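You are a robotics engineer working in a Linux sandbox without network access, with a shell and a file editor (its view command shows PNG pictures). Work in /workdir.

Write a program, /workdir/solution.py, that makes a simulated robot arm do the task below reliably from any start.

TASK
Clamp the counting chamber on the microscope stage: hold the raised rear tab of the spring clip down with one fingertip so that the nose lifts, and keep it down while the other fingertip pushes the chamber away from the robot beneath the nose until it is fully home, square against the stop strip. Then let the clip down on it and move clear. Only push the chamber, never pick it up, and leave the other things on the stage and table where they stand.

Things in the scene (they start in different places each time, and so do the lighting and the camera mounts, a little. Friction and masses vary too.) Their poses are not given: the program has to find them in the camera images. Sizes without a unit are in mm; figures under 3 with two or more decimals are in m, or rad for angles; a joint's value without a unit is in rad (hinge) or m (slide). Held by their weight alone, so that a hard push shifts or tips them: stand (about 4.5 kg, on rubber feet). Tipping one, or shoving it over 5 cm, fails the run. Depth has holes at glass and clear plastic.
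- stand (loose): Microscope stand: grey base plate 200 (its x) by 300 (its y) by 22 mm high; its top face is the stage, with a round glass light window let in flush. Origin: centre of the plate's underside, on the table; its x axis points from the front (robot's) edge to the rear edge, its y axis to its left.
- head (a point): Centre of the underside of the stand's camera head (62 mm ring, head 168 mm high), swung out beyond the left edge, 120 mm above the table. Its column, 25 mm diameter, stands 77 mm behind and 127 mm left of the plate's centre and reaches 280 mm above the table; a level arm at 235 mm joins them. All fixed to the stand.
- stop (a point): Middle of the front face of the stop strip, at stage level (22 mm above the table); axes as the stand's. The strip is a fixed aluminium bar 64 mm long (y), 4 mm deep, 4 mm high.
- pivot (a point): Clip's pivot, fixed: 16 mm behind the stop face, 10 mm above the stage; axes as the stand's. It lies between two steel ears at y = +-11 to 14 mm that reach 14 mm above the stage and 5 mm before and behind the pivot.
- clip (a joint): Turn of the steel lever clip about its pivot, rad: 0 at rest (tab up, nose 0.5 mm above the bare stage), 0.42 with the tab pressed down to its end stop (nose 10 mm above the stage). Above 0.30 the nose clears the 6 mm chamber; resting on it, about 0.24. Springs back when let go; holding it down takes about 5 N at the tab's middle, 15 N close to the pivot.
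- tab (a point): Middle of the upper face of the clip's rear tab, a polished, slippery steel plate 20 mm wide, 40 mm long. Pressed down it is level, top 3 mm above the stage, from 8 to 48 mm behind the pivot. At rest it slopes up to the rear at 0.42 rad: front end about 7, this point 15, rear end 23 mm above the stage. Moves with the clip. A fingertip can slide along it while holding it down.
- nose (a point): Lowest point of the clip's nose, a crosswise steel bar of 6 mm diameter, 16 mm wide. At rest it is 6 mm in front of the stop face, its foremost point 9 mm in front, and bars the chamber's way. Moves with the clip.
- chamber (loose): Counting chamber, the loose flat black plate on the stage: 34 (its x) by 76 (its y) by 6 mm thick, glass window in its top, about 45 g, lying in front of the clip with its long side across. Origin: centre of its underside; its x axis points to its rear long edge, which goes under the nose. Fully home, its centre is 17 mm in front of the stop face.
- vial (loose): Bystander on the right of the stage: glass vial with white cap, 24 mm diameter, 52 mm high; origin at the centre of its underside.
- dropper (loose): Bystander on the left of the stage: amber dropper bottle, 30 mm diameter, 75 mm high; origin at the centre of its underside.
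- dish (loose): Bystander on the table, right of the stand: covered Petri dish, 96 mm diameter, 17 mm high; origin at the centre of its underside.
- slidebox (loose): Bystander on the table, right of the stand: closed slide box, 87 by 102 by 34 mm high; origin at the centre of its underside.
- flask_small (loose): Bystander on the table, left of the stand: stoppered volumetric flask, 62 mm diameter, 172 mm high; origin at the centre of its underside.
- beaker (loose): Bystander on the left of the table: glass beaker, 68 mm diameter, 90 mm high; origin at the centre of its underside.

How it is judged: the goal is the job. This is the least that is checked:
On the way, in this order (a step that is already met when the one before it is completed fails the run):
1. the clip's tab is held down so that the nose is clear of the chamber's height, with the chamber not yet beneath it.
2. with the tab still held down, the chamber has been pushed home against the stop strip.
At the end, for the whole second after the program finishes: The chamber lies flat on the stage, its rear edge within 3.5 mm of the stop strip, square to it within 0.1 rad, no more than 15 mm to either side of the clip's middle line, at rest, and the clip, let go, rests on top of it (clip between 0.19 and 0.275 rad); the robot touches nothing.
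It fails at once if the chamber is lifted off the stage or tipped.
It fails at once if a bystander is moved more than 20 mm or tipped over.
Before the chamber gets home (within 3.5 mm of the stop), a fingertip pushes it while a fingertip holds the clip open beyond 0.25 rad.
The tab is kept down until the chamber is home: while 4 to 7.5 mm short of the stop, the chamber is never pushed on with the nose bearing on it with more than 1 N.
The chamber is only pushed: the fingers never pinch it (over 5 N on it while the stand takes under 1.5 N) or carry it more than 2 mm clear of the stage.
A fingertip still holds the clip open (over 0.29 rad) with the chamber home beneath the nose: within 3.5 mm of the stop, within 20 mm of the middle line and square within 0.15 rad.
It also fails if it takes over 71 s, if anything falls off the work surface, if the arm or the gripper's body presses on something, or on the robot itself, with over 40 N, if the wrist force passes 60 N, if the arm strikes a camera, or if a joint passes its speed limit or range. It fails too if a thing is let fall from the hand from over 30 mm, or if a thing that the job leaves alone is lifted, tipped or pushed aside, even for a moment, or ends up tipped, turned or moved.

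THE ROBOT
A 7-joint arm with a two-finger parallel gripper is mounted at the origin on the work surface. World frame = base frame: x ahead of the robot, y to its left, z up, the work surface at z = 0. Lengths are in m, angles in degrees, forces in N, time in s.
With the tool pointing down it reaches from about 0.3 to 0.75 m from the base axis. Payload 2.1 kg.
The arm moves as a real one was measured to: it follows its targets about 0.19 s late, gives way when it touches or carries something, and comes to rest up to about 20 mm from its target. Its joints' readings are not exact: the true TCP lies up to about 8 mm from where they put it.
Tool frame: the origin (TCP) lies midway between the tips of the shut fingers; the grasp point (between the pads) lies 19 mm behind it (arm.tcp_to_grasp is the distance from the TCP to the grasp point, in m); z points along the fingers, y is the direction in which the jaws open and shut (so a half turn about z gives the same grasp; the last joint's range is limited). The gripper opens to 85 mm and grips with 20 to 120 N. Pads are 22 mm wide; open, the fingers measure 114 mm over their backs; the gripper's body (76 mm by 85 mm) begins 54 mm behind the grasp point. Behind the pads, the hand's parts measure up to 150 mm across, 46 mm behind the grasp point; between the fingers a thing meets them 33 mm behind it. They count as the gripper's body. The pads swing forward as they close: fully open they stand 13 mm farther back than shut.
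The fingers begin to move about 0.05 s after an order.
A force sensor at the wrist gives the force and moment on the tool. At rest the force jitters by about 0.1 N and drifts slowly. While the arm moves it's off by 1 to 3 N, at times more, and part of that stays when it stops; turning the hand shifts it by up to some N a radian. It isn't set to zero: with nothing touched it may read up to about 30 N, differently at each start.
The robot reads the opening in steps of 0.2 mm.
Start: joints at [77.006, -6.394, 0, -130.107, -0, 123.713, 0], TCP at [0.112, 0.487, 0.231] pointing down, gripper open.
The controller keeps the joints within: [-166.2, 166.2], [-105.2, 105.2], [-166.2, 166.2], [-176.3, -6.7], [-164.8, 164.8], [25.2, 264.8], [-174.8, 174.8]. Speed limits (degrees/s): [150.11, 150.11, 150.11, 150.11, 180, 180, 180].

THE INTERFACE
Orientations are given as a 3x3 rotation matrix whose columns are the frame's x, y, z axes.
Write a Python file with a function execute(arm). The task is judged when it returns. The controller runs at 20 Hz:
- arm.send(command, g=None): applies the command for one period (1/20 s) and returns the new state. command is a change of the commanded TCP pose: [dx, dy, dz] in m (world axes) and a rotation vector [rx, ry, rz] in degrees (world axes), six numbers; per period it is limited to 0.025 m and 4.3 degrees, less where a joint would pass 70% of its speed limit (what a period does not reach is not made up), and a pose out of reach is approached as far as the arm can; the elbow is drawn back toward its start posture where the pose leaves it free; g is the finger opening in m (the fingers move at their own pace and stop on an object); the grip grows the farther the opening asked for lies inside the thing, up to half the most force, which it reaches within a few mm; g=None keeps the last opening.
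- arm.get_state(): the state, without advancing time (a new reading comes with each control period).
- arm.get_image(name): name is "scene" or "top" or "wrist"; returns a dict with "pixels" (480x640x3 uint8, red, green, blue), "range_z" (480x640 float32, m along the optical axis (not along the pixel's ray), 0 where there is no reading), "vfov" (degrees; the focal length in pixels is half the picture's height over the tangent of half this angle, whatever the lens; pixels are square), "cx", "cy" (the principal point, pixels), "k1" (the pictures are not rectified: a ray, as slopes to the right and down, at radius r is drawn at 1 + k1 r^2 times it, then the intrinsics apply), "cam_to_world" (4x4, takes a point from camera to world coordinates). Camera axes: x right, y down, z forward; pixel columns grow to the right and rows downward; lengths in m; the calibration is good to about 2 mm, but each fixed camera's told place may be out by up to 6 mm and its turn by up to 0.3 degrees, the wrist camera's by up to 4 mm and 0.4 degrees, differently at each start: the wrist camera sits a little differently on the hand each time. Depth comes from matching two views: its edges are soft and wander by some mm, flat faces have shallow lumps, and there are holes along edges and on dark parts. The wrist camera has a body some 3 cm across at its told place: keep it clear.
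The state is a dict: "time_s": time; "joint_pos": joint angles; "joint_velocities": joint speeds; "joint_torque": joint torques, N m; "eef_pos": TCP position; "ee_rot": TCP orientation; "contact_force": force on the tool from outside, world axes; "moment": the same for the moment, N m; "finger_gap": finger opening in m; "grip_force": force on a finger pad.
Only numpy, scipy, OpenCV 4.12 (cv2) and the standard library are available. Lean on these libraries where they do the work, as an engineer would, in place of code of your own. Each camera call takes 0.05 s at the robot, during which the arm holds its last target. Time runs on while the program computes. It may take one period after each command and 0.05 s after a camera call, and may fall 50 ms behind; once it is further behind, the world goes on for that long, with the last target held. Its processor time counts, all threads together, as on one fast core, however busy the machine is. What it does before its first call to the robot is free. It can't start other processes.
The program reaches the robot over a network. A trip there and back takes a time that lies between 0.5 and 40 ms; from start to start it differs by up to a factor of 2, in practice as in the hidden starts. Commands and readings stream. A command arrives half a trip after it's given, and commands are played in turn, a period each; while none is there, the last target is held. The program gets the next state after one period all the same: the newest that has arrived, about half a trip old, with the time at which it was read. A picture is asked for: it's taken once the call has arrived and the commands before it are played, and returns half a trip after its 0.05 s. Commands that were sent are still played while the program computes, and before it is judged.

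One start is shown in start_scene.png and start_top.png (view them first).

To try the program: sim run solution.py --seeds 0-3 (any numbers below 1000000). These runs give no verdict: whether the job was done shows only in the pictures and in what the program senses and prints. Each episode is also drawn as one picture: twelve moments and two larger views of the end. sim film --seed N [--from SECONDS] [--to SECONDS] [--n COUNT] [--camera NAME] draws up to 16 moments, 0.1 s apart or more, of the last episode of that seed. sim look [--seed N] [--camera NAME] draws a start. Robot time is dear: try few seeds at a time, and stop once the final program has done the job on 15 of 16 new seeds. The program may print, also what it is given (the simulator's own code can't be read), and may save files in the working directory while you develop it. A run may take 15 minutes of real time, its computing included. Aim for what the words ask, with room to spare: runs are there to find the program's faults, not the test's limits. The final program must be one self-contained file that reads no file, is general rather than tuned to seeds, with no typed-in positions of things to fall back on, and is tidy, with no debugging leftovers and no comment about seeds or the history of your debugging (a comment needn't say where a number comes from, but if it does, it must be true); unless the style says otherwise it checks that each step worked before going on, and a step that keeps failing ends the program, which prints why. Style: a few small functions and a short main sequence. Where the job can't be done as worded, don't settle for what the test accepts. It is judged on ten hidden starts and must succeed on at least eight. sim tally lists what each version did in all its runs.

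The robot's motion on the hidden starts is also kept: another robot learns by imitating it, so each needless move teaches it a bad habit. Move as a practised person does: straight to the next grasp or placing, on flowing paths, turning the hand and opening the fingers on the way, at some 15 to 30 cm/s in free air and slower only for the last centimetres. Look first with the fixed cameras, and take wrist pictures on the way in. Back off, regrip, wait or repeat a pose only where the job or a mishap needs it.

View /workdir/start_scene.png

View /workdir/start_top.png

```bash
cd /workdir; ls -la; sim --help; sim run --help; sim look --help; sim film --help; nproc; python3 -c "import matplotlib"
```

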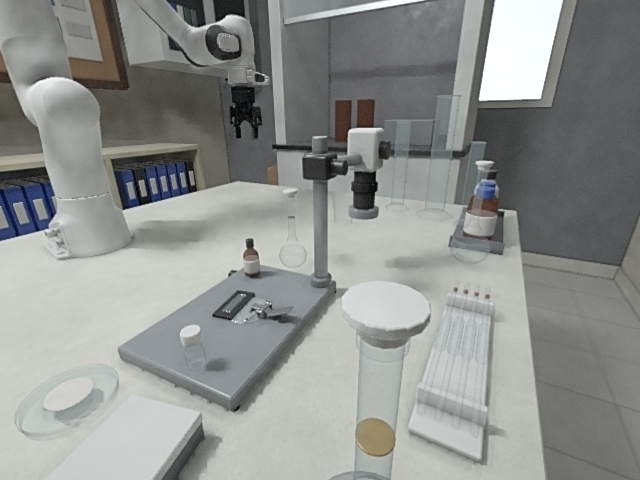

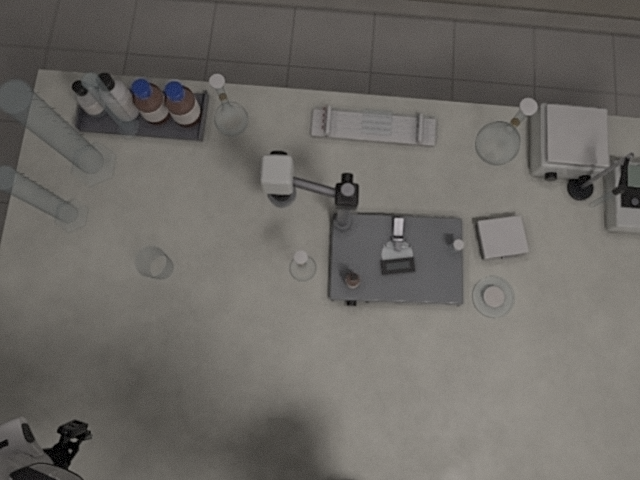

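```text
total 776
drwxr-xr-x  3 agent agent   4096 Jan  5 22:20 .
drwxr-xr-x 23 root  root    4096 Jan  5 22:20 ..
drwxr-xr-x  2 agent agent   4096 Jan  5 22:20 pics
-rw-r--r--  1 agent agent 389340 Jan  1  1970 start_scene.png
-rw-r--r--  1 agent agent 386981 Jan  1  1970 start_top.png
usage: sim [-h] {run,look,film,tally} ...

positional arguments:
  {run,look,film,tally}

options:
  -h, --help            show this help message and exit
usage: sim run [-h] [--seeds SEEDS] [--film] program

positional arguments:
  program

options:
  -h, --help     show this help message and exit
  --seeds SEEDS
  --film
usage: sim look [-h] [--seed SEED] [--camera CAMERA]

options:
  -h, --help       show this help message and exit
  --seed SEED
  --camera CAMERA
usage: sim film [-h] [--seed SEED] [--from START] [--to STOP] [--n N]
                [--camera CAMERA]

options:
  -h, --help       show this help message and exit
  --seed SEED
  --from START
  --to STOP
  --n N
  --camera CAMERA
4
Traceback (most recent call last):
  File "<string>", line 1, in <module>
    import matplotlib
ModuleNotFoundError: No module named 'matplotlib'
```

```bash
cd /workdir; mkdir -p d; cat > grab.py <<'E'
import pickle, numpy as np, time
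def execute(arm):
    np.set_printoptions(precision=4,suppress=True)
    s=arm.get_state(); print(s)
    d={n:arm.get_image(n) for n in("scene","top","wrist")}
    for n in d: print(n,{k:v for k,v in d[n].items() if k not in("pixels","range_z")})
    d['s']=s
    pickle.dump(d,open('d/start_%d.pkl'%(abs(d['top']['cam_to_world'][0,3])*1e6),'wb'))
E
sim run grab.py --seeds 0-3; ls d pics; sim look --seed 1 --camera wrist
```

```text
seed 0: ran (1.5 s)
  peaks (forces smoothed over 0.04 s; joint_speed as a share of its limit): {'wrist_N': 0.03, 'joint_speed': 0.0}
  printed:
    {'time_s': 0.0, 'joint_pos': array([  77.005 ,   -6.064 ,    0.001 , -130.1022,   -0.    ,  123.7166,
              0.001 ]), 'joint_velocities': array([-0.0629, -0.0419, -0.0591, -0.0081,  0.0308,  0.0891,  0.0047]), 'joint_torque': array([ -0.0214, -27.7253,  -0.0948,  23.3555,   0.6619,   2.5575,
             0.0096]), 'eef_pos': array([0.1123, 0.4867, 0.2285]), 'ee_rot': array([[ 0.2249,  0.9744, -0.0013],
           [ 0.9744, -0.2249, -0.0055],
           [-0.0056,  0.    , -1.    ]]), 'contact_force': array([  3.3379,   6.4537, -10.8124]), 'moment': array([ 0.168 , -0.2148, -0.0787]), 'grip_force': 0.0, 'finger_gap': 0.085417}
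    scene {'vfov': 74.0, 'cx': 317.62617481518697, 'cy': 241.77423248939854, 'k1': 0.003965550716365372, 'cam_to_world': array([[ 0.8788,  0.199 , -0.4337,  0.8437],
           [ 0.4772, -0.3644,  0.7997, -0.3993],
           [ 0.0011, -0.9097, -0.4152,  0.3449],
           [ 0.    ,  0.    ,  0.    ,  1.    ]])}
    top {'vfov': 47.29293586806825, 'cx': 322.0606562879607, 'cy': 232.96095399564675, 'k1': -0.032905339755053484, 'cam_to_world': array([[-0.0243, -0.9745,  0.2232,  0.3322],
           [-0.9997,  0.0242, -0.0032,  0.0842],
           [-0.0023, -0.2232, -0.9748,  1.2096],
           [ 0.    ,  0.    ,  0.    ,  1.    ]])}
    wrist {'vfov': 71.1256385850273, 'cx': 321.1732908341034, 'cy': 236.56041044494123, 'k1': -0.06154227046574007, 'cam_to_world': array([[-0.9744,  0.2167,  0.0596,  0.0821],
           [ 0.2248,  0.9407,  0.2542,  0.4257],
           [-0.001 ,  0.2611, -0.9653,  0.3709],
           [ 0.    ,  0.    ,  0.    ,  1.    ]])}
seed 1: ran (1.49 s)
  peaks (forces smoothed over 0.04 s; joint_speed as a share of its limit): {'wrist_N': 0.03, 'joint_speed': 0.0}
  printed:
    {'time_s': 0.0, 'joint_pos': array([  77.0056,   -6.0634,    0.0001, -130.1028,    0.0002,  123.7183,
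             -0.0003]), 'joint_velocities': array([-0.0533, -0.0174,  0.0671,  0.0491,  0.0391,  0.0389,  0.0236]), 'joint_torque': array([ -0.0183, -27.7023,  -0.0838,  23.3828,   0.6824,   2.5663,
             0.0093]), 'eef_pos': array([0.1123, 0.4867, 0.2285]), 'ee_rot': array([[ 0.2248,  0.9744, -0.0013],
           [ 0.9744, -0.2249, -0.0055],
           [-0.0056, -0.    , -1.    ]]), 'contact_force': array([ 0.9716, -6.1252, -2.7874]), 'moment': array([-0.0689,  0.0069, -0.06  ]), 'grip_force': 0.0, 'finger_gap': 0.085417}
    scene {'vfov': 74.0, 'cx': 317.62617481518697, 'cy': 241.77423248939854, 'k1': 0.003965550716365372, 'cam_to_world': array([[ 0.8859,  0.1701, -0.4316,  0.8464],
           [ 0.4639, -0.3079,  0.8307, -0.4207],
           [ 0.0084, -0.9361, -0.3516,  0.3066],
           [ 0.    ,  0.    ,  0.    ,  1.    ]])}
    top {'vfov': 47.29293586806825, 'cx': 322.0606562879607, 'cy': 232.96095399564675, 'k1': -0.032905339755053484, 'cam_to_world': array([[-0.0387, -0.9723,  0.2307,  0.3147],
           [-0.9992,  0.0399,  0.0007,  0.0948],
           [-0.0099, -0.2305, -0.973 ,  1.2307],
           [ 0.    ,  0.    ,  0.    ,  1.    ]])}
    wrist {'vfov': 71.1256385850273, 'cx': 321.1732908341034, 'cy': 236.56041044494123, 'k1': -0.06154227046574007, 'cam_to_world': array([[-0.9744,  0.2167,  0.0596,  0.0821],
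           [ 0.2248,  0.9407,  0.2542,  0.4257],
           [-0.001 ,  0.2611, -0.9653,  0.3709],
           [ 0.    ,  0.    ,  0.    ,  1.    ]])}
seed 2: ran (1.52 s)
  peaks (forces smoothed over 0.04 s; joint_speed as a share of its limit): {'wrist_N': 0.03, 'joint_speed': 0.0}
  printed:
    {'time_s': 0.0, 'joint_pos': array([  77.0065,   -6.0634,    0.0005, -130.1022,   -0.0005,  123.7188,
              0.0002]), 'joint_velocities': array([ 0.0444,  0.009 ,  0.0353, -0.0563,  0.031 ,  0.0051,  0.0032]), 'joint_torque': array([ -0.0218, -27.7234,  -0.1181,  23.3552,   0.6682,   2.5591,
            -0.0152]), 'eef_pos': array([0.1123, 0.4867, 0.2285]), 'ee_rot': array([[ 0.2248,  0.9744, -0.0012],
           [ 0.9744, -0.2248, -0.0054],
           [-0.0056,  0.    , -1.    ]]), 'contact_force': array([-0.2492, -2.3565, -9.2716]), 'moment': array([ 0.0633,  0.1404, -0.0391]), 'grip_force': 0.0, 'finger_gap': 0.085417}
    scene {'vfov': 74.0, 'cx': 317.62617481518697, 'cy': 241.77423248939854, 'k1': 0.003965550716365372, 'cam_to_world': array([[ 0.8696,  0.183 , -0.4586,  0.863 ],
           [ 0.4932, -0.3665,  0.789 , -0.3931],
           [-0.0237, -0.9123, -0.4089,  0.3307],
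           [ 0.    ,  0.    ,  0.    ,  1.    ]])}
    top {'vfov': 47.29293586806825, 'cx': 322.0606562879607, 'cy': 232.96095399564675, 'k1': -0.032905339755053484, 'cam_to_world': array([[-0.097 , -0.9692,  0.2262,  0.3261],
           [-0.9953,  0.0938, -0.0246,  0.1117],
           [ 0.0026, -0.2275, -0.9738,  1.236 ],
           [ 0.    ,  0.    ,  0.    ,  1.    ]])}
    wrist {'vfov': 71.1256385850273, 'cx': 321.1732908341034, 'cy': 236.56041044494123, 'k1': -0.06154227046574007, 'cam_to_world': array([[-0.9744,  0.2167,  0.0596,  0.0821],
           [ 0.2248,  0.9407,  0.2542,  0.4257],
           [-0.001 ,  0.2611, -0.9653,  0.3709],
           [ 0.    ,  0.    ,  0.    ,  1.    ]])}
seed 3: ran (1.49 s)
  peaks (forces smoothed over 0.04 s; joint_speed as a share of its limit): {'wrist_N': 0.03, 'joint_speed': 0.0}
  printed:
    {'time_s': 0.0, 'joint_pos': array([  77.0059,   -6.0635,   -0.0001, -130.1023,    0.001 ,  123.7179,
              0.0004]), 'joint_velocities': array([ 0.0099,  0.0221, -0.0174, -0.0409, -0.0011, -0.0516, -0.0055]), 'joint_torque': array([  0.0014, -27.7136,  -0.1061,  23.3343,   0.6676,   2.5724,
             0.0141]), 'eef_pos': array([0.1123, 0.4867, 0.2285]), 'ee_rot': array([[ 0.2249,  0.9744, -0.0013],
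           [ 0.9744, -0.2249, -0.0055],
           [-0.0056, -0.    , -1.    ]]), 'contact_force': array([ 3.0379, -0.0242,  0.2602]), 'moment': array([-0.0013, -0.044 , -0.029 ]), 'grip_force': 0.0, 'finger_gap': 0.085417}
    scene {'vfov': 74.0, 'cx': 317.62617481518697, 'cy': 241.77423248939854, 'k1': 0.003965550716365372, 'cam_to_world': array([[ 0.8724,  0.1949, -0.4482,  0.8622],
           [ 0.4888, -0.3571,  0.796 , -0.4085],
           [-0.0049, -0.9135, -0.4068,  0.332 ],
           [ 0.    ,  0.    ,  0.    ,  1.    ]])}
    top {'vfov': 47.29293586806825, 'cx': 322.0606562879607, 'cy': 232.96095399564675, 'k1': -0.032905339755053484, 'cam_to_world': array([[ 0.023 , -0.9802,  0.1966,  0.3392],
           [-0.9997, -0.0214,  0.0102,  0.0949],
           [-0.0058, -0.1967, -0.9804,  1.2369],
           [ 0.    ,  0.    ,  0.    ,  1.    ]])}
    wrist {'vfov': 71.1256385850273, 'cx': 321.1732908341034, 'cy': 236.56041044494123, 'k1': -0.06154227046574007, 'cam_to_world': array([[-0.9744,  0.2167,  0.0596,  0.0821],
           [ 0.2248,  0.9407,  0.2542,  0.4257],
           [-0.001 ,  0.2611, -0.9653,  0.3709],
           [ 0.    ,  0.    ,  0.    ,  1.    ]])}
4 run
d:
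start_314719.pkl
start_326148.pkl
start_332225.pkl
start_339178.pkl

pics:
picture: /workdir/pics/look_1.png
```

```bash
cd /workdir; cat > util.py <<'E'
import numpy as np, cv2, pickle, glob
np.set_printoptions(precision=4,suppress=True,linewidth=160)
def K(im):
    f=240/np.tan(np.radians(im['vfov'])/2)
    return np.array([[f,0,im['cx']],[0,f,im['cy']],[0,0,1]]),np.array([im['k1'],0,0,0])
def cloud(im):
    u,v=np.meshgrid(np.arange(640.),np.arange(480.))
    r=cv2.undistortPoints(np.dstack([u,v]).reshape(-1,1,2),*K(im)).reshape(480,640,2)
    z=im['range_z'];p=np.dstack([r*z[...,None],z]);T=im['cam_to_world']
    p=p@T[:3,:3].T+T[:3,3];p[z==0]=np.nan;return p
def hm(z,a,b):
    c=cv2.applyColorMap(np.uint8(np.clip((np.nan_to_num(z)-a)/(b-a),0,1)*255),cv2.COLORMAP_TURBO);c[np.isnan(z)]=0;return c
E
python3 -c "
from util import *
rows=[]
for f in sorted(glob.glob('d/start*')):
    d=pickle.load(open(f,'rb'));im=d['top'];p=cloud(im)
    s=np.s_[130:350,240:540]
    rows.append(cv2.resize(np.hstack([im['pixels'][s][...,::-1],hm(p[...,2],-.01,.05)[s]]),None,fx=1.7,fy=1.7))
    T=np.eye(4);T[:3,:3]=d['s']['ee_rot'];T[:3,3]=d['s']['eef_pos'];print(np.linalg.inv(T)@d['wrist']['cam_to_world'])
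cv2.imwrite('a.png',np.vstack(rows))
"
```

View /workdir/a.png

View /workdir/pics/look_1.png

```text
[[-0.      0.9638  0.2665 -0.067 ]
 [-1.     -0.0003  0.001  -0.0158]
 [ 0.001  -0.2665  0.9638 -0.142 ]
 [ 0.      0.      0.      1.    ]]
[[-0.      0.9638  0.2665 -0.067 ]
 [-1.     -0.0003  0.001  -0.0157]
 [ 0.001  -0.2665  0.9638 -0.142 ]
 [ 0.      0.      0.      1.    ]]
[[-0.0001  0.9638  0.2665 -0.067 ]
 [-1.     -0.0003  0.001  -0.0158]
 [ 0.001  -0.2665  0.9638 -0.142 ]
 [ 0.      0.      0.      1.    ]]
[[-0.0001  0.9638  0.2665 -0.067 ]
 [-1.     -0.0003  0.001  -0.0158]
 [ 0.001  -0.2665  0.9638 -0.142 ]
 [ 0.      0.      0.      1.    ]]
```

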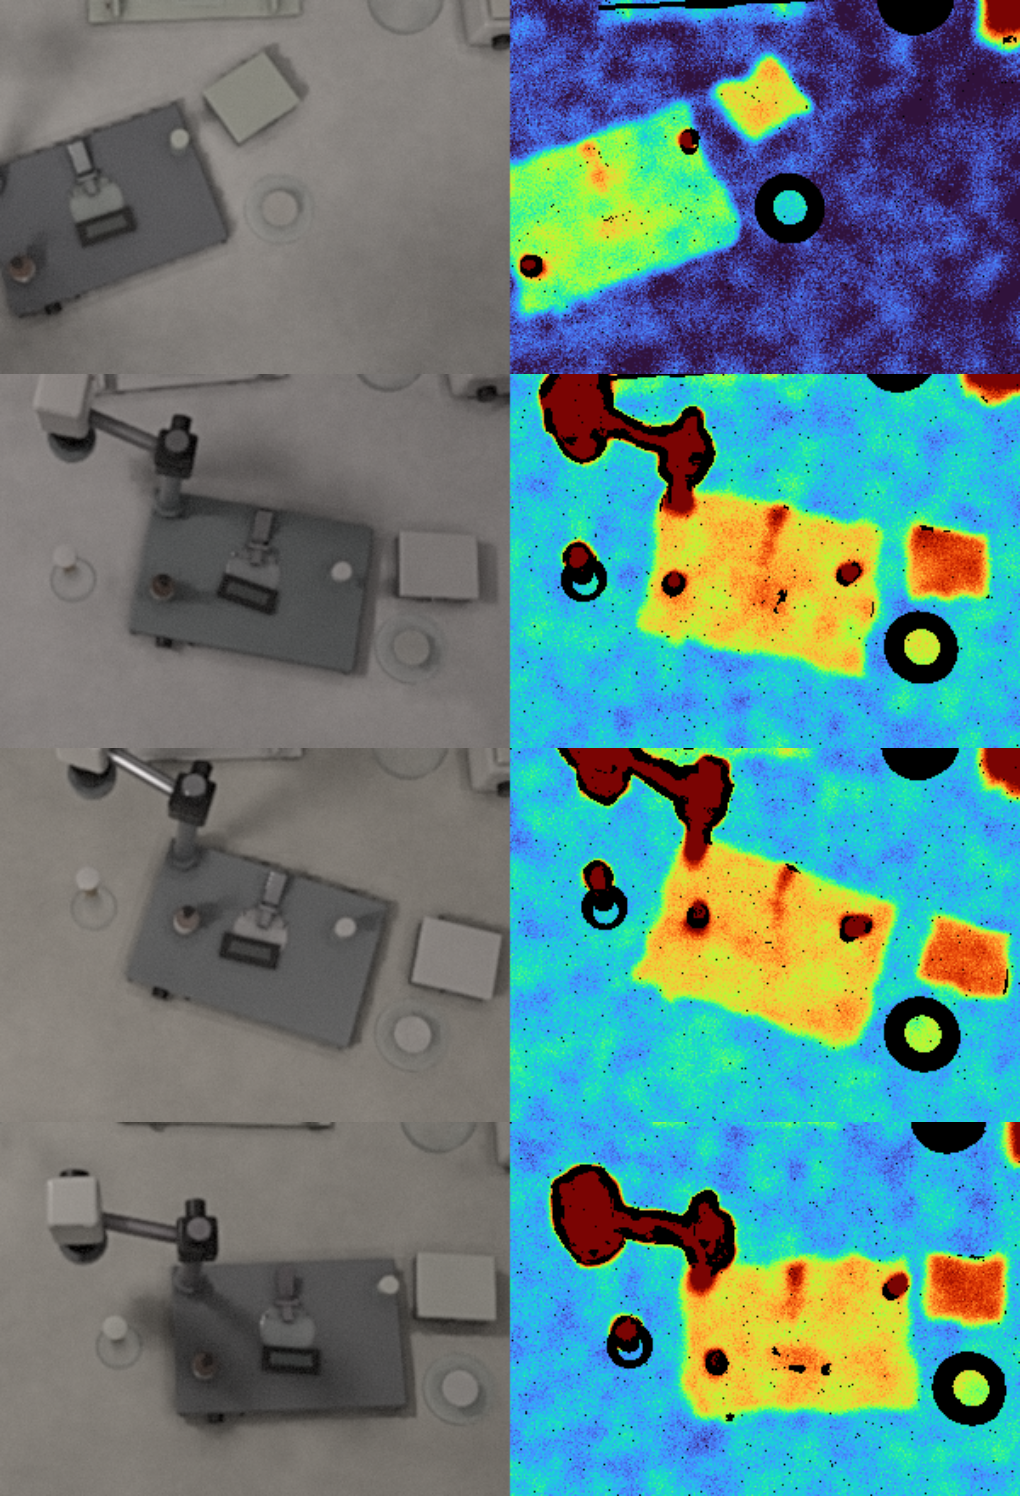

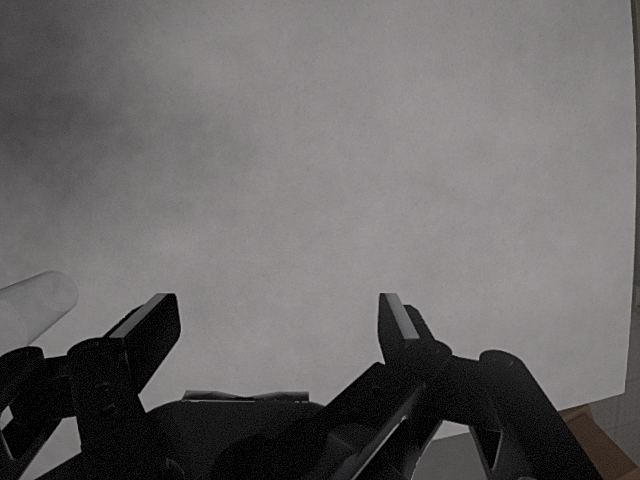

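```bash
cd /workdir; cat > probe.py <<'E'
import numpy as np, cv2, pickle
from scipy.spatial.transform import Rotation as Rot
np.set_printoptions(precision=4,suppress=True,linewidth=160)
def K(im):
    f=240/np.tan(np.radians(im['vfov'])/2)
    return np.array([[f,0,im['cx']],[0,f,im['cy']],[0,0,1]]),np.array([im['k1'],0,0,0])
def cloud(im,step=2):
    v,u=np.mgrid[0:480:step,0:640:step];z=im['range_z'][v,u];ok=z>0
    r=cv2.undistortPoints(np.c_[u[ok],v[ok]].astype(float)[:,None],*K(im))[:,0]
    p=np.c_[r,np.ones(len(r))]*z[ok][:,None];T=im['cam_to_world']
    return p@T[:3,:3].T+T[:3,3]
def find_stand(im):
    p=cloud(im);p=p[(p[:,0]>.2)&(p[:,0]<.85)&(abs(p[:,1])<.45)]
    A=np.c_[p[:,:2],np.ones(len(p))];h=p[:,2]-np.median(p[:,2])
    for tol in(.012,.006,.005):
        k=abs(h)<tol;h=p[:,2]-A@np.linalg.lstsq(A[k],p[k,2],rcond=None)[0]
    c=im['cam_to_world'][:3,3]
    q=p[(h>.011)&(h<.032)];q=c+(q-c)*((c[2]-.022)/(c[2]-q[:,2]))[:,None]
    g=np.zeros((130,180),np.uint8);ij=((q[:,:2]-[.2,-.45])/.005).astype(int).clip(0,[129,179]);g[ij[:,0],ij[:,1]]=1
    g=cv2.morphologyEx(g,cv2.MORPH_CLOSE,np.ones((3,3))).astype(np.float32)
    x,y=np.mgrid[-40:41,-40:41]*.005;best=(0,)
    for a in np.radians(np.arange(-44,45,2)):
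        t=((abs(x*np.cos(a)+y*np.sin(a))<.1)&(abs(-x*np.sin(a)+y*np.cos(a))<.15)).astype(np.float32)
        r=cv2.filter2D(g,-1,t/t.sum(),borderType=cv2.BORDER_CONSTANT);_,m,_,l=cv2.minMaxLoc(r)
        if m>best[0]:best=(m,.2+(l[1]+.5)*.005,-.45+(l[0]+.5)*.005,a)
    return best
def execute(arm):
    top=arm.get_image('top');m,x,y,a=find_stand(top);print(m,x,y,np.degrees(a))
    S=Rot.from_euler('z',a);R=S*Rot.from_matrix([[0,1,0],[1,0,0],[0,0,-1]])
    s=arm.get_state();cp=s['eef_pos'].copy();cr=Rot.from_matrix(s['ee_rot']);log=[];ims=[]
    def go(p,R,T,hold=12):
        nonlocal cp,cr
        p0=cp.copy();r0=cr;w=(R*r0.inv()).as_rotvec();n=int(T*20)
        for i in range(1,n+hold+1):
            t=min(i/n,1);t=t*t*(3-2*t);np_=p0+(p-p0)*t;nr=Rot.from_rotvec(w*t)*r0
            s=arm.send(np.r_[np_-cp,(nr*cr.inv()).as_rotvec(degrees=True)]);cp,cr=np_,nr;log.append((cp,cr.as_matrix(),s))
        print('err',(s['eef_pos']-cp)*1e3,(Rot.from_matrix(s['ee_rot'])*cr.inv()).as_rotvec(degrees=True),s['contact_force'])
        ims.append((arm.get_image('wrist'),arm.get_state()))
    o=np.array([x,y,.022])
    go(o+S.apply([0,0,.2]),R,3)
    go(o+S.apply([0.02,0,.12]),R,1)
    go(o+S.apply([0.02,0,.06]),R,1)
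    go(o+S.apply([0.04,0,.06]),R,2)
    go(o+S.apply([0.02,0,.06]),R,2)
    go(o+S.apply([0.02,0,.08]),R,2)
    go(o+S.apply([0.02,0.02,.08]),R,2)
    pickle.dump(dict(top=top,log=log,ims=ims,stand=(x,y,a)),open('d/probe_%d.pkl'%(abs(top['cam_to_world'][0,3])*1e6),'wb'))
E
python3 -c "
from probe import *;import glob,time
for f in sorted(glob.glob('d/start*')):
    t=time.process_time();print(find_stand(pickle.load(open(f,'rb'))['top']),time.process_time()-t)
" && sim run probe.py --seeds 0-1
```

```text
(0.9106029272079468, 0.5625, 0.15250000000000002, np.float64(0.3490658503988659)) 0.2124193310000001
(0.9236545562744141, 0.5575, -0.0625, np.float64(-0.3141592653589793)) 0.19518177800000003
(0.9334719777107239, 0.5775, -0.07250000000000001, np.float64(-0.3490658503988659)) 0.19013379799999997
(0.9213385581970215, 0.5375000000000001, -0.08750000000000002, np.float64(0.0)) 0.19220601299999984
seed 0: ran (19.04 s)
  peaks (forces smoothed over 0.04 s; joint_speed as a share of its limit): {'wrist_N': 0.92, 'joint_speed': 0.24}
  printed:
    0.9253233075141907 0.5775 -0.07250000000000001 -18.0
    err [-1.5617  1.7702 -4.4879] [-0.1746 -0.6941 -0.747 ] [  3.2069   6.3358 -11.0419]
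    err [-7.172   2.3344 -2.922 ] [ 0.0162  0.8731 -0.8592] [  3.4205   6.4347 -11.0101]
    err [-2.1569  3.2823 -2.0431] [ 0.6302  0.8679 -0.7654] [  3.5709   6.6364 -10.6405]
    err [-5.409   3.5831 -1.5101] [ 0.6828 -0.1289  0.2261] [  3.3401   6.2145 -10.7765]
    err [ 3.7493  1.7213 -7.3046] [0.9254 0.852  0.8005] [  3.4278   6.5761 -10.9082]
    err [ 9.3536  1.4385 -8.6369] [ 0.7647 -0.675   0.8177] [  3.2632   6.3948 -10.9325]
    err [ 5.0677 -0.4568 -8.7014] [ 1.1037 -0.6766  0.7182] [  3.3035   6.2511 -10.619 ]
seed 1: ran (19.02 s)
  peaks (forces smoothed over 0.04 s; joint_speed as a share of its limit): {'wrist_N': 0.71, 'joint_speed': 0.27}
  printed:
    0.9173967838287354 0.5625 0.15250000000000002 18.0
    err [-2.3636  0.5161 -4.0802] [-0.0594 -0.6559 -0.8377] [ 1.0938 -5.963  -3.1747]
    err [-7.3734 -1.4475 -2.6513] [-0.5649  0.8213 -0.8327] [ 0.9247 -6.0162 -2.4596]
    err [-2.9932  1.2747 -1.8648] [-0.1067  1.0756 -0.846 ] [ 1.2482 -5.7577 -2.8512]
    err [-6.3468  1.2465 -1.5621] [ 0.5839  0.2388 -0.1732] [ 0.7449 -6.0657 -2.5658]
    err [ 2.7402  3.3281 -7.3196] [0.3611 1.23   0.0175] [ 1.4202 -5.8771 -2.8459]
    err [ 8.0869  5.1354 -8.6936] [ 0.8313 -0.245   0.1537] [ 1.1535 -5.6026 -2.8857]
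    err [ 8.7099  2.6148 -8.6916] [ 1.2474 -0.0633  0.7109] [ 1.0776 -5.9874 -2.8134]
seed 0 drawn, picture: /workdir/pics/film_6_0.png
seed 1 drawn, picture: /workdir/pics/film_6_1.png
2 run
```

```bash
cd /workdir; python3 -c "
from util import *
for j,f in enumerate(sorted(glob.glob('d/probe*'))):
    d=pickle.load(open(f,'rb'));rows=[]
    for im,s in d['ims'][:3]:
        p=cloud(im);rows.append(np.hstack([im['pixels'][...,::-1],hm(p[...,2],.01,.05)]))
    cv2.imwrite('a%d.png'%j,np.vstack(rows))
for c,r,s in d['log'][130:290:3]: print(c*1e3,(s['eef_pos']-c)*1e3,s['joint_pos'].round(2))
"
```

View /workdir/a0.png

View /workdir/a1.png

View /workdir/pics/film_6_1.png

```text
[596.5211 -78.6803  82.    ] [-2.2851  3.1695 -1.7422] [   0.82   22.9    -8.48 -115.4     5.43  137.    -82.16]
[596.5211 -78.6803  82.    ] [-2.1632  3.3068 -1.9278] [   0.4    22.9    -8.06 -115.4     5.33  137.04  -82.16]
[596.5562 -78.6917  82.    ] [-2.1871  3.2597 -2.1729] [  -0.17   22.9    -7.49 -115.4     5.07  137.08  -82.16]
[597.0537 -78.8534  82.    ] [-2.6875  3.3451 -2.2786] [  -0.43   22.9    -7.23 -115.4     4.95  137.09  -82.16]
[598.0648 -79.1819  82.    ] [-3.6929  3.6759 -2.4116] [  -0.74   22.9    -6.91 -115.4     4.8   137.11  -82.16]
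[599.4932 -79.646   82.    ] [-5.1048  3.9683 -2.5156] [  -1.08   22.9    -6.58 -115.4     4.64  137.14  -82.16]
[601.2425 -80.2144  82.    ] [-6.8578  4.2709 -2.6289] [  -1.42   22.9    -6.26 -115.4     4.49  137.16  -82.16]
[603.2166 -80.8558  82.    ] [-8.817   4.5761 -2.7072] [  -1.75   22.9    -5.96 -115.4     4.34  137.18  -82.16]
[605.319  -81.5389  82.    ] [-10.2304   4.8563  -2.1998] [  -2.06   22.9    -5.67 -115.31    4.2   137.18  -82.16]
[607.4535 -82.2325  82.    ] [-10.7081   5.0182  -0.9761] [  -2.37   22.91   -5.4  -115.11    4.08  137.18  -82.16]
[609.5239 -82.9052  82.    ] [-10.6046   5.0071  -0.19  ] [  -2.66   23.05   -5.15 -114.78    3.96  137.18  -82.16]
[611.4337 -83.5257  82.    ] [-10.1697   4.8921  -0.2691] [  -2.94   23.32   -4.91 -114.37    3.85  137.18  -82.16]
[613.0868 -84.0628  82.    ] [-9.4721  4.7121 -0.6621] [  -3.2    23.65   -4.68 -113.93    3.75  137.18  -82.16]
[614.3867 -84.4852  82.    ] [-8.5614  4.494  -0.9695] [  -3.44   23.94   -4.47 -113.53    3.65  137.18  -82.16]
[615.2373 -84.7616  82.    ] [-7.5486  4.207  -1.1639] [  -3.66   24.18   -4.28 -113.19    3.55  137.18  -82.16]
[615.5423 -84.8607  82.    ] [-6.4618  3.9169 -1.291 ] [  -3.86   24.36   -4.09 -112.93    3.46  137.18  -82.16]
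[615.5423 -84.8607  82.    ] [-5.6913  3.685  -1.4121] [  -4.04   24.46   -3.92 -112.79    3.37  137.18  -82.16]
[615.5423 -84.8607  82.    ] [-5.4587  3.6258 -1.4967] [  -4.2    24.49   -3.75 -112.74    3.29  137.18  -82.16]
[615.5423 -84.8607  82.    ] [-5.4045  3.6149 -1.4881] [  -4.35   24.5    -3.6  -112.73    3.21  137.18  -82.16]
[615.5423 -84.8607  82.    ] [-5.409   3.5831 -1.5101] [  -4.49   24.5    -3.46 -112.73    3.13  137.18  -82.16]
[615.2373 -84.7616  82.    ] [-5.088   3.4678 -1.5185] [  -4.65   24.5    -3.29 -112.72    3.05  137.18  -82.16]
[614.3867 -84.4852  82.    ] [-4.2564  3.2068 -1.544 ] [  -4.75   24.5    -3.19 -112.73    2.99  137.18  -82.16]
[613.0868 -84.0628  82.    ] [-2.9621  2.8819 -1.5779] [  -4.85   24.5    -3.08 -112.73    2.93  137.18  -82.16]
[611.4337 -83.5257  82.    ] [-1.3097  2.5193 -1.6109] [  -4.95   24.5    -2.97 -112.73    2.88  137.18  -82.16]
[609.5239 -82.9052  82.    ] [ 0.6183  2.1314 -1.6273] [  -5.03   24.5    -2.86 -112.73    2.82  137.18  -82.16]
[607.4535 -82.2325  82.    ] [ 2.7197  1.729  -1.6438] [  -5.1    24.5    -2.76 -112.73    2.77  137.18  -82.16]
[605.319  -81.5389  82.    ] [ 4.7628  1.373  -1.7627] [  -5.16   24.5    -2.67 -112.74    2.73  137.18  -82.16]
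[603.2166 -80.8558  82.    ] [ 5.7771  1.1647 -2.6914] [  -5.21   24.5    -2.59 -112.87    2.69  137.18  -82.16]
[601.2425 -80.2144  82.    ] [ 6.0356  1.0712 -4.1132] [  -5.25   24.5    -2.51 -113.07    2.66  137.18  -82.16]
[599.4932 -79.646   82.    ] [ 6.1099  1.0675 -5.5058] [  -5.29   24.5    -2.44 -113.26    2.62  137.18  -82.16]
[598.0648 -79.1819  82.    ] [ 6.0874  1.0941 -6.7004] [  -5.33   24.5    -2.37 -113.43    2.59  137.18  -82.16]
[597.0537 -78.8534  82.    ] [ 5.8017  1.1759 -7.6199] [  -5.37   24.48   -2.3  -113.59    2.56  137.18  -82.15]
[596.5562 -78.6917  82.    ] [ 5.1259  1.3999 -7.8211] [  -5.41   24.37   -2.24 -113.78    2.52  137.18  -82.12]
[596.5211 -78.6803  82.    ] [ 4.3164  1.6546 -7.5662] [  -5.45   24.24   -2.18 -113.94    2.49  137.18  -82.09]
[596.5211 -78.6803  82.    ] [ 3.9247  1.7453 -7.3185] [  -5.5    24.16   -2.13 -114.03    2.45  137.18  -82.07]
[596.5211 -78.6803  82.    ] [ 3.8132  1.7362 -7.2461] [  -5.55   24.13   -2.08 -114.05    2.43  137.18  -82.05]
[596.5211 -78.6803  82.    ] [ 3.766   1.724  -7.2882] [  -5.59   24.13   -2.03 -114.05    2.4   137.18  -82.03]
[596.5211 -78.6803  82.145 ] [ 3.7467  1.7459 -7.4582] [  -5.65   24.13   -1.97 -114.05    2.37  137.18  -82.01]
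[596.5211 -78.6803  82.8594] [ 3.7564  1.7505 -8.146 ] [  -5.68   24.13   -1.95 -114.06    2.35  137.18  -82.  ]
[596.5211 -78.6803  84.08  ] [ 3.8967  1.7347 -9.0229] [  -5.71   24.1    -1.91 -114.06    2.33  137.18  -81.99]
[596.5211 -78.6803  85.7056] [ 4.2832  1.7131 -9.745 ] [  -5.74   24.01   -1.87 -114.05    2.31  137.18  -81.97]
[596.5211 -78.6803  87.635 ] [  4.8669   1.6651 -10.2558] [  -5.78   23.88   -1.84 -114.06    2.29  137.18  -81.95]
[596.5211 -78.6803  89.7669] [  5.5186   1.6344 -10.6331] [  -5.8    23.7    -1.81 -114.07    2.27  137.18  -81.94]
[596.5211 -78.6803  92.    ] [  6.1781   1.5847 -10.9234] [  -5.83   23.5    -1.78 -114.1     2.25  137.18  -81.92]
[596.5211 -78.6803  94.2331] [  6.8693   1.5449 -11.0732] [  -5.86   23.28   -1.75 -114.12    2.23  137.18  -81.91]
[596.5211 -78.6803  96.365 ] [  7.5477   1.4957 -11.1169] [  -5.88   23.07   -1.72 -114.15    2.21  137.18  -81.9 ]
[596.5211 -78.6803  98.2944] [  8.201    1.4684 -11.0047] [  -5.9    22.86   -1.7  -114.18    2.19  137.18  -81.88]
[596.5211 -78.6803  99.92  ] [  8.8018   1.4306 -10.7349] [  -5.92   22.66   -1.67 -114.21    2.18  137.18  -81.87]
[596.5211 -78.6803 101.1406] [  9.2936   1.3895 -10.324 ] [  -5.94   22.49   -1.65 -114.24    2.16  137.18  -81.86]
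[596.5211 -78.6803 101.855 ] [ 9.5263  1.4185 -9.7514] [  -5.96   22.35   -1.63 -114.25    2.15  137.13  -81.85]
[596.5211 -78.6803 102.    ] [ 9.5323  1.4211 -8.9592] [  -5.98   22.25   -1.61 -114.25    2.14  137.05  -81.84]
[596.5211 -78.6803 102.    ] [ 9.4953  1.4129 -8.5539] [  -5.99   22.2    -1.6  -114.26    2.13  137.01  -81.83]
[596.5211 -78.6803 102.    ] [ 9.442   1.4351 -8.5656] [  -6.01   22.2    -1.58 -114.26    2.12  137.01  -81.83]
[596.5211 -78.6803 102.    ] [ 9.3591  1.4409 -8.6276] [  -6.03   22.2    -1.56 -114.27    2.11  137.01  -81.83]
```

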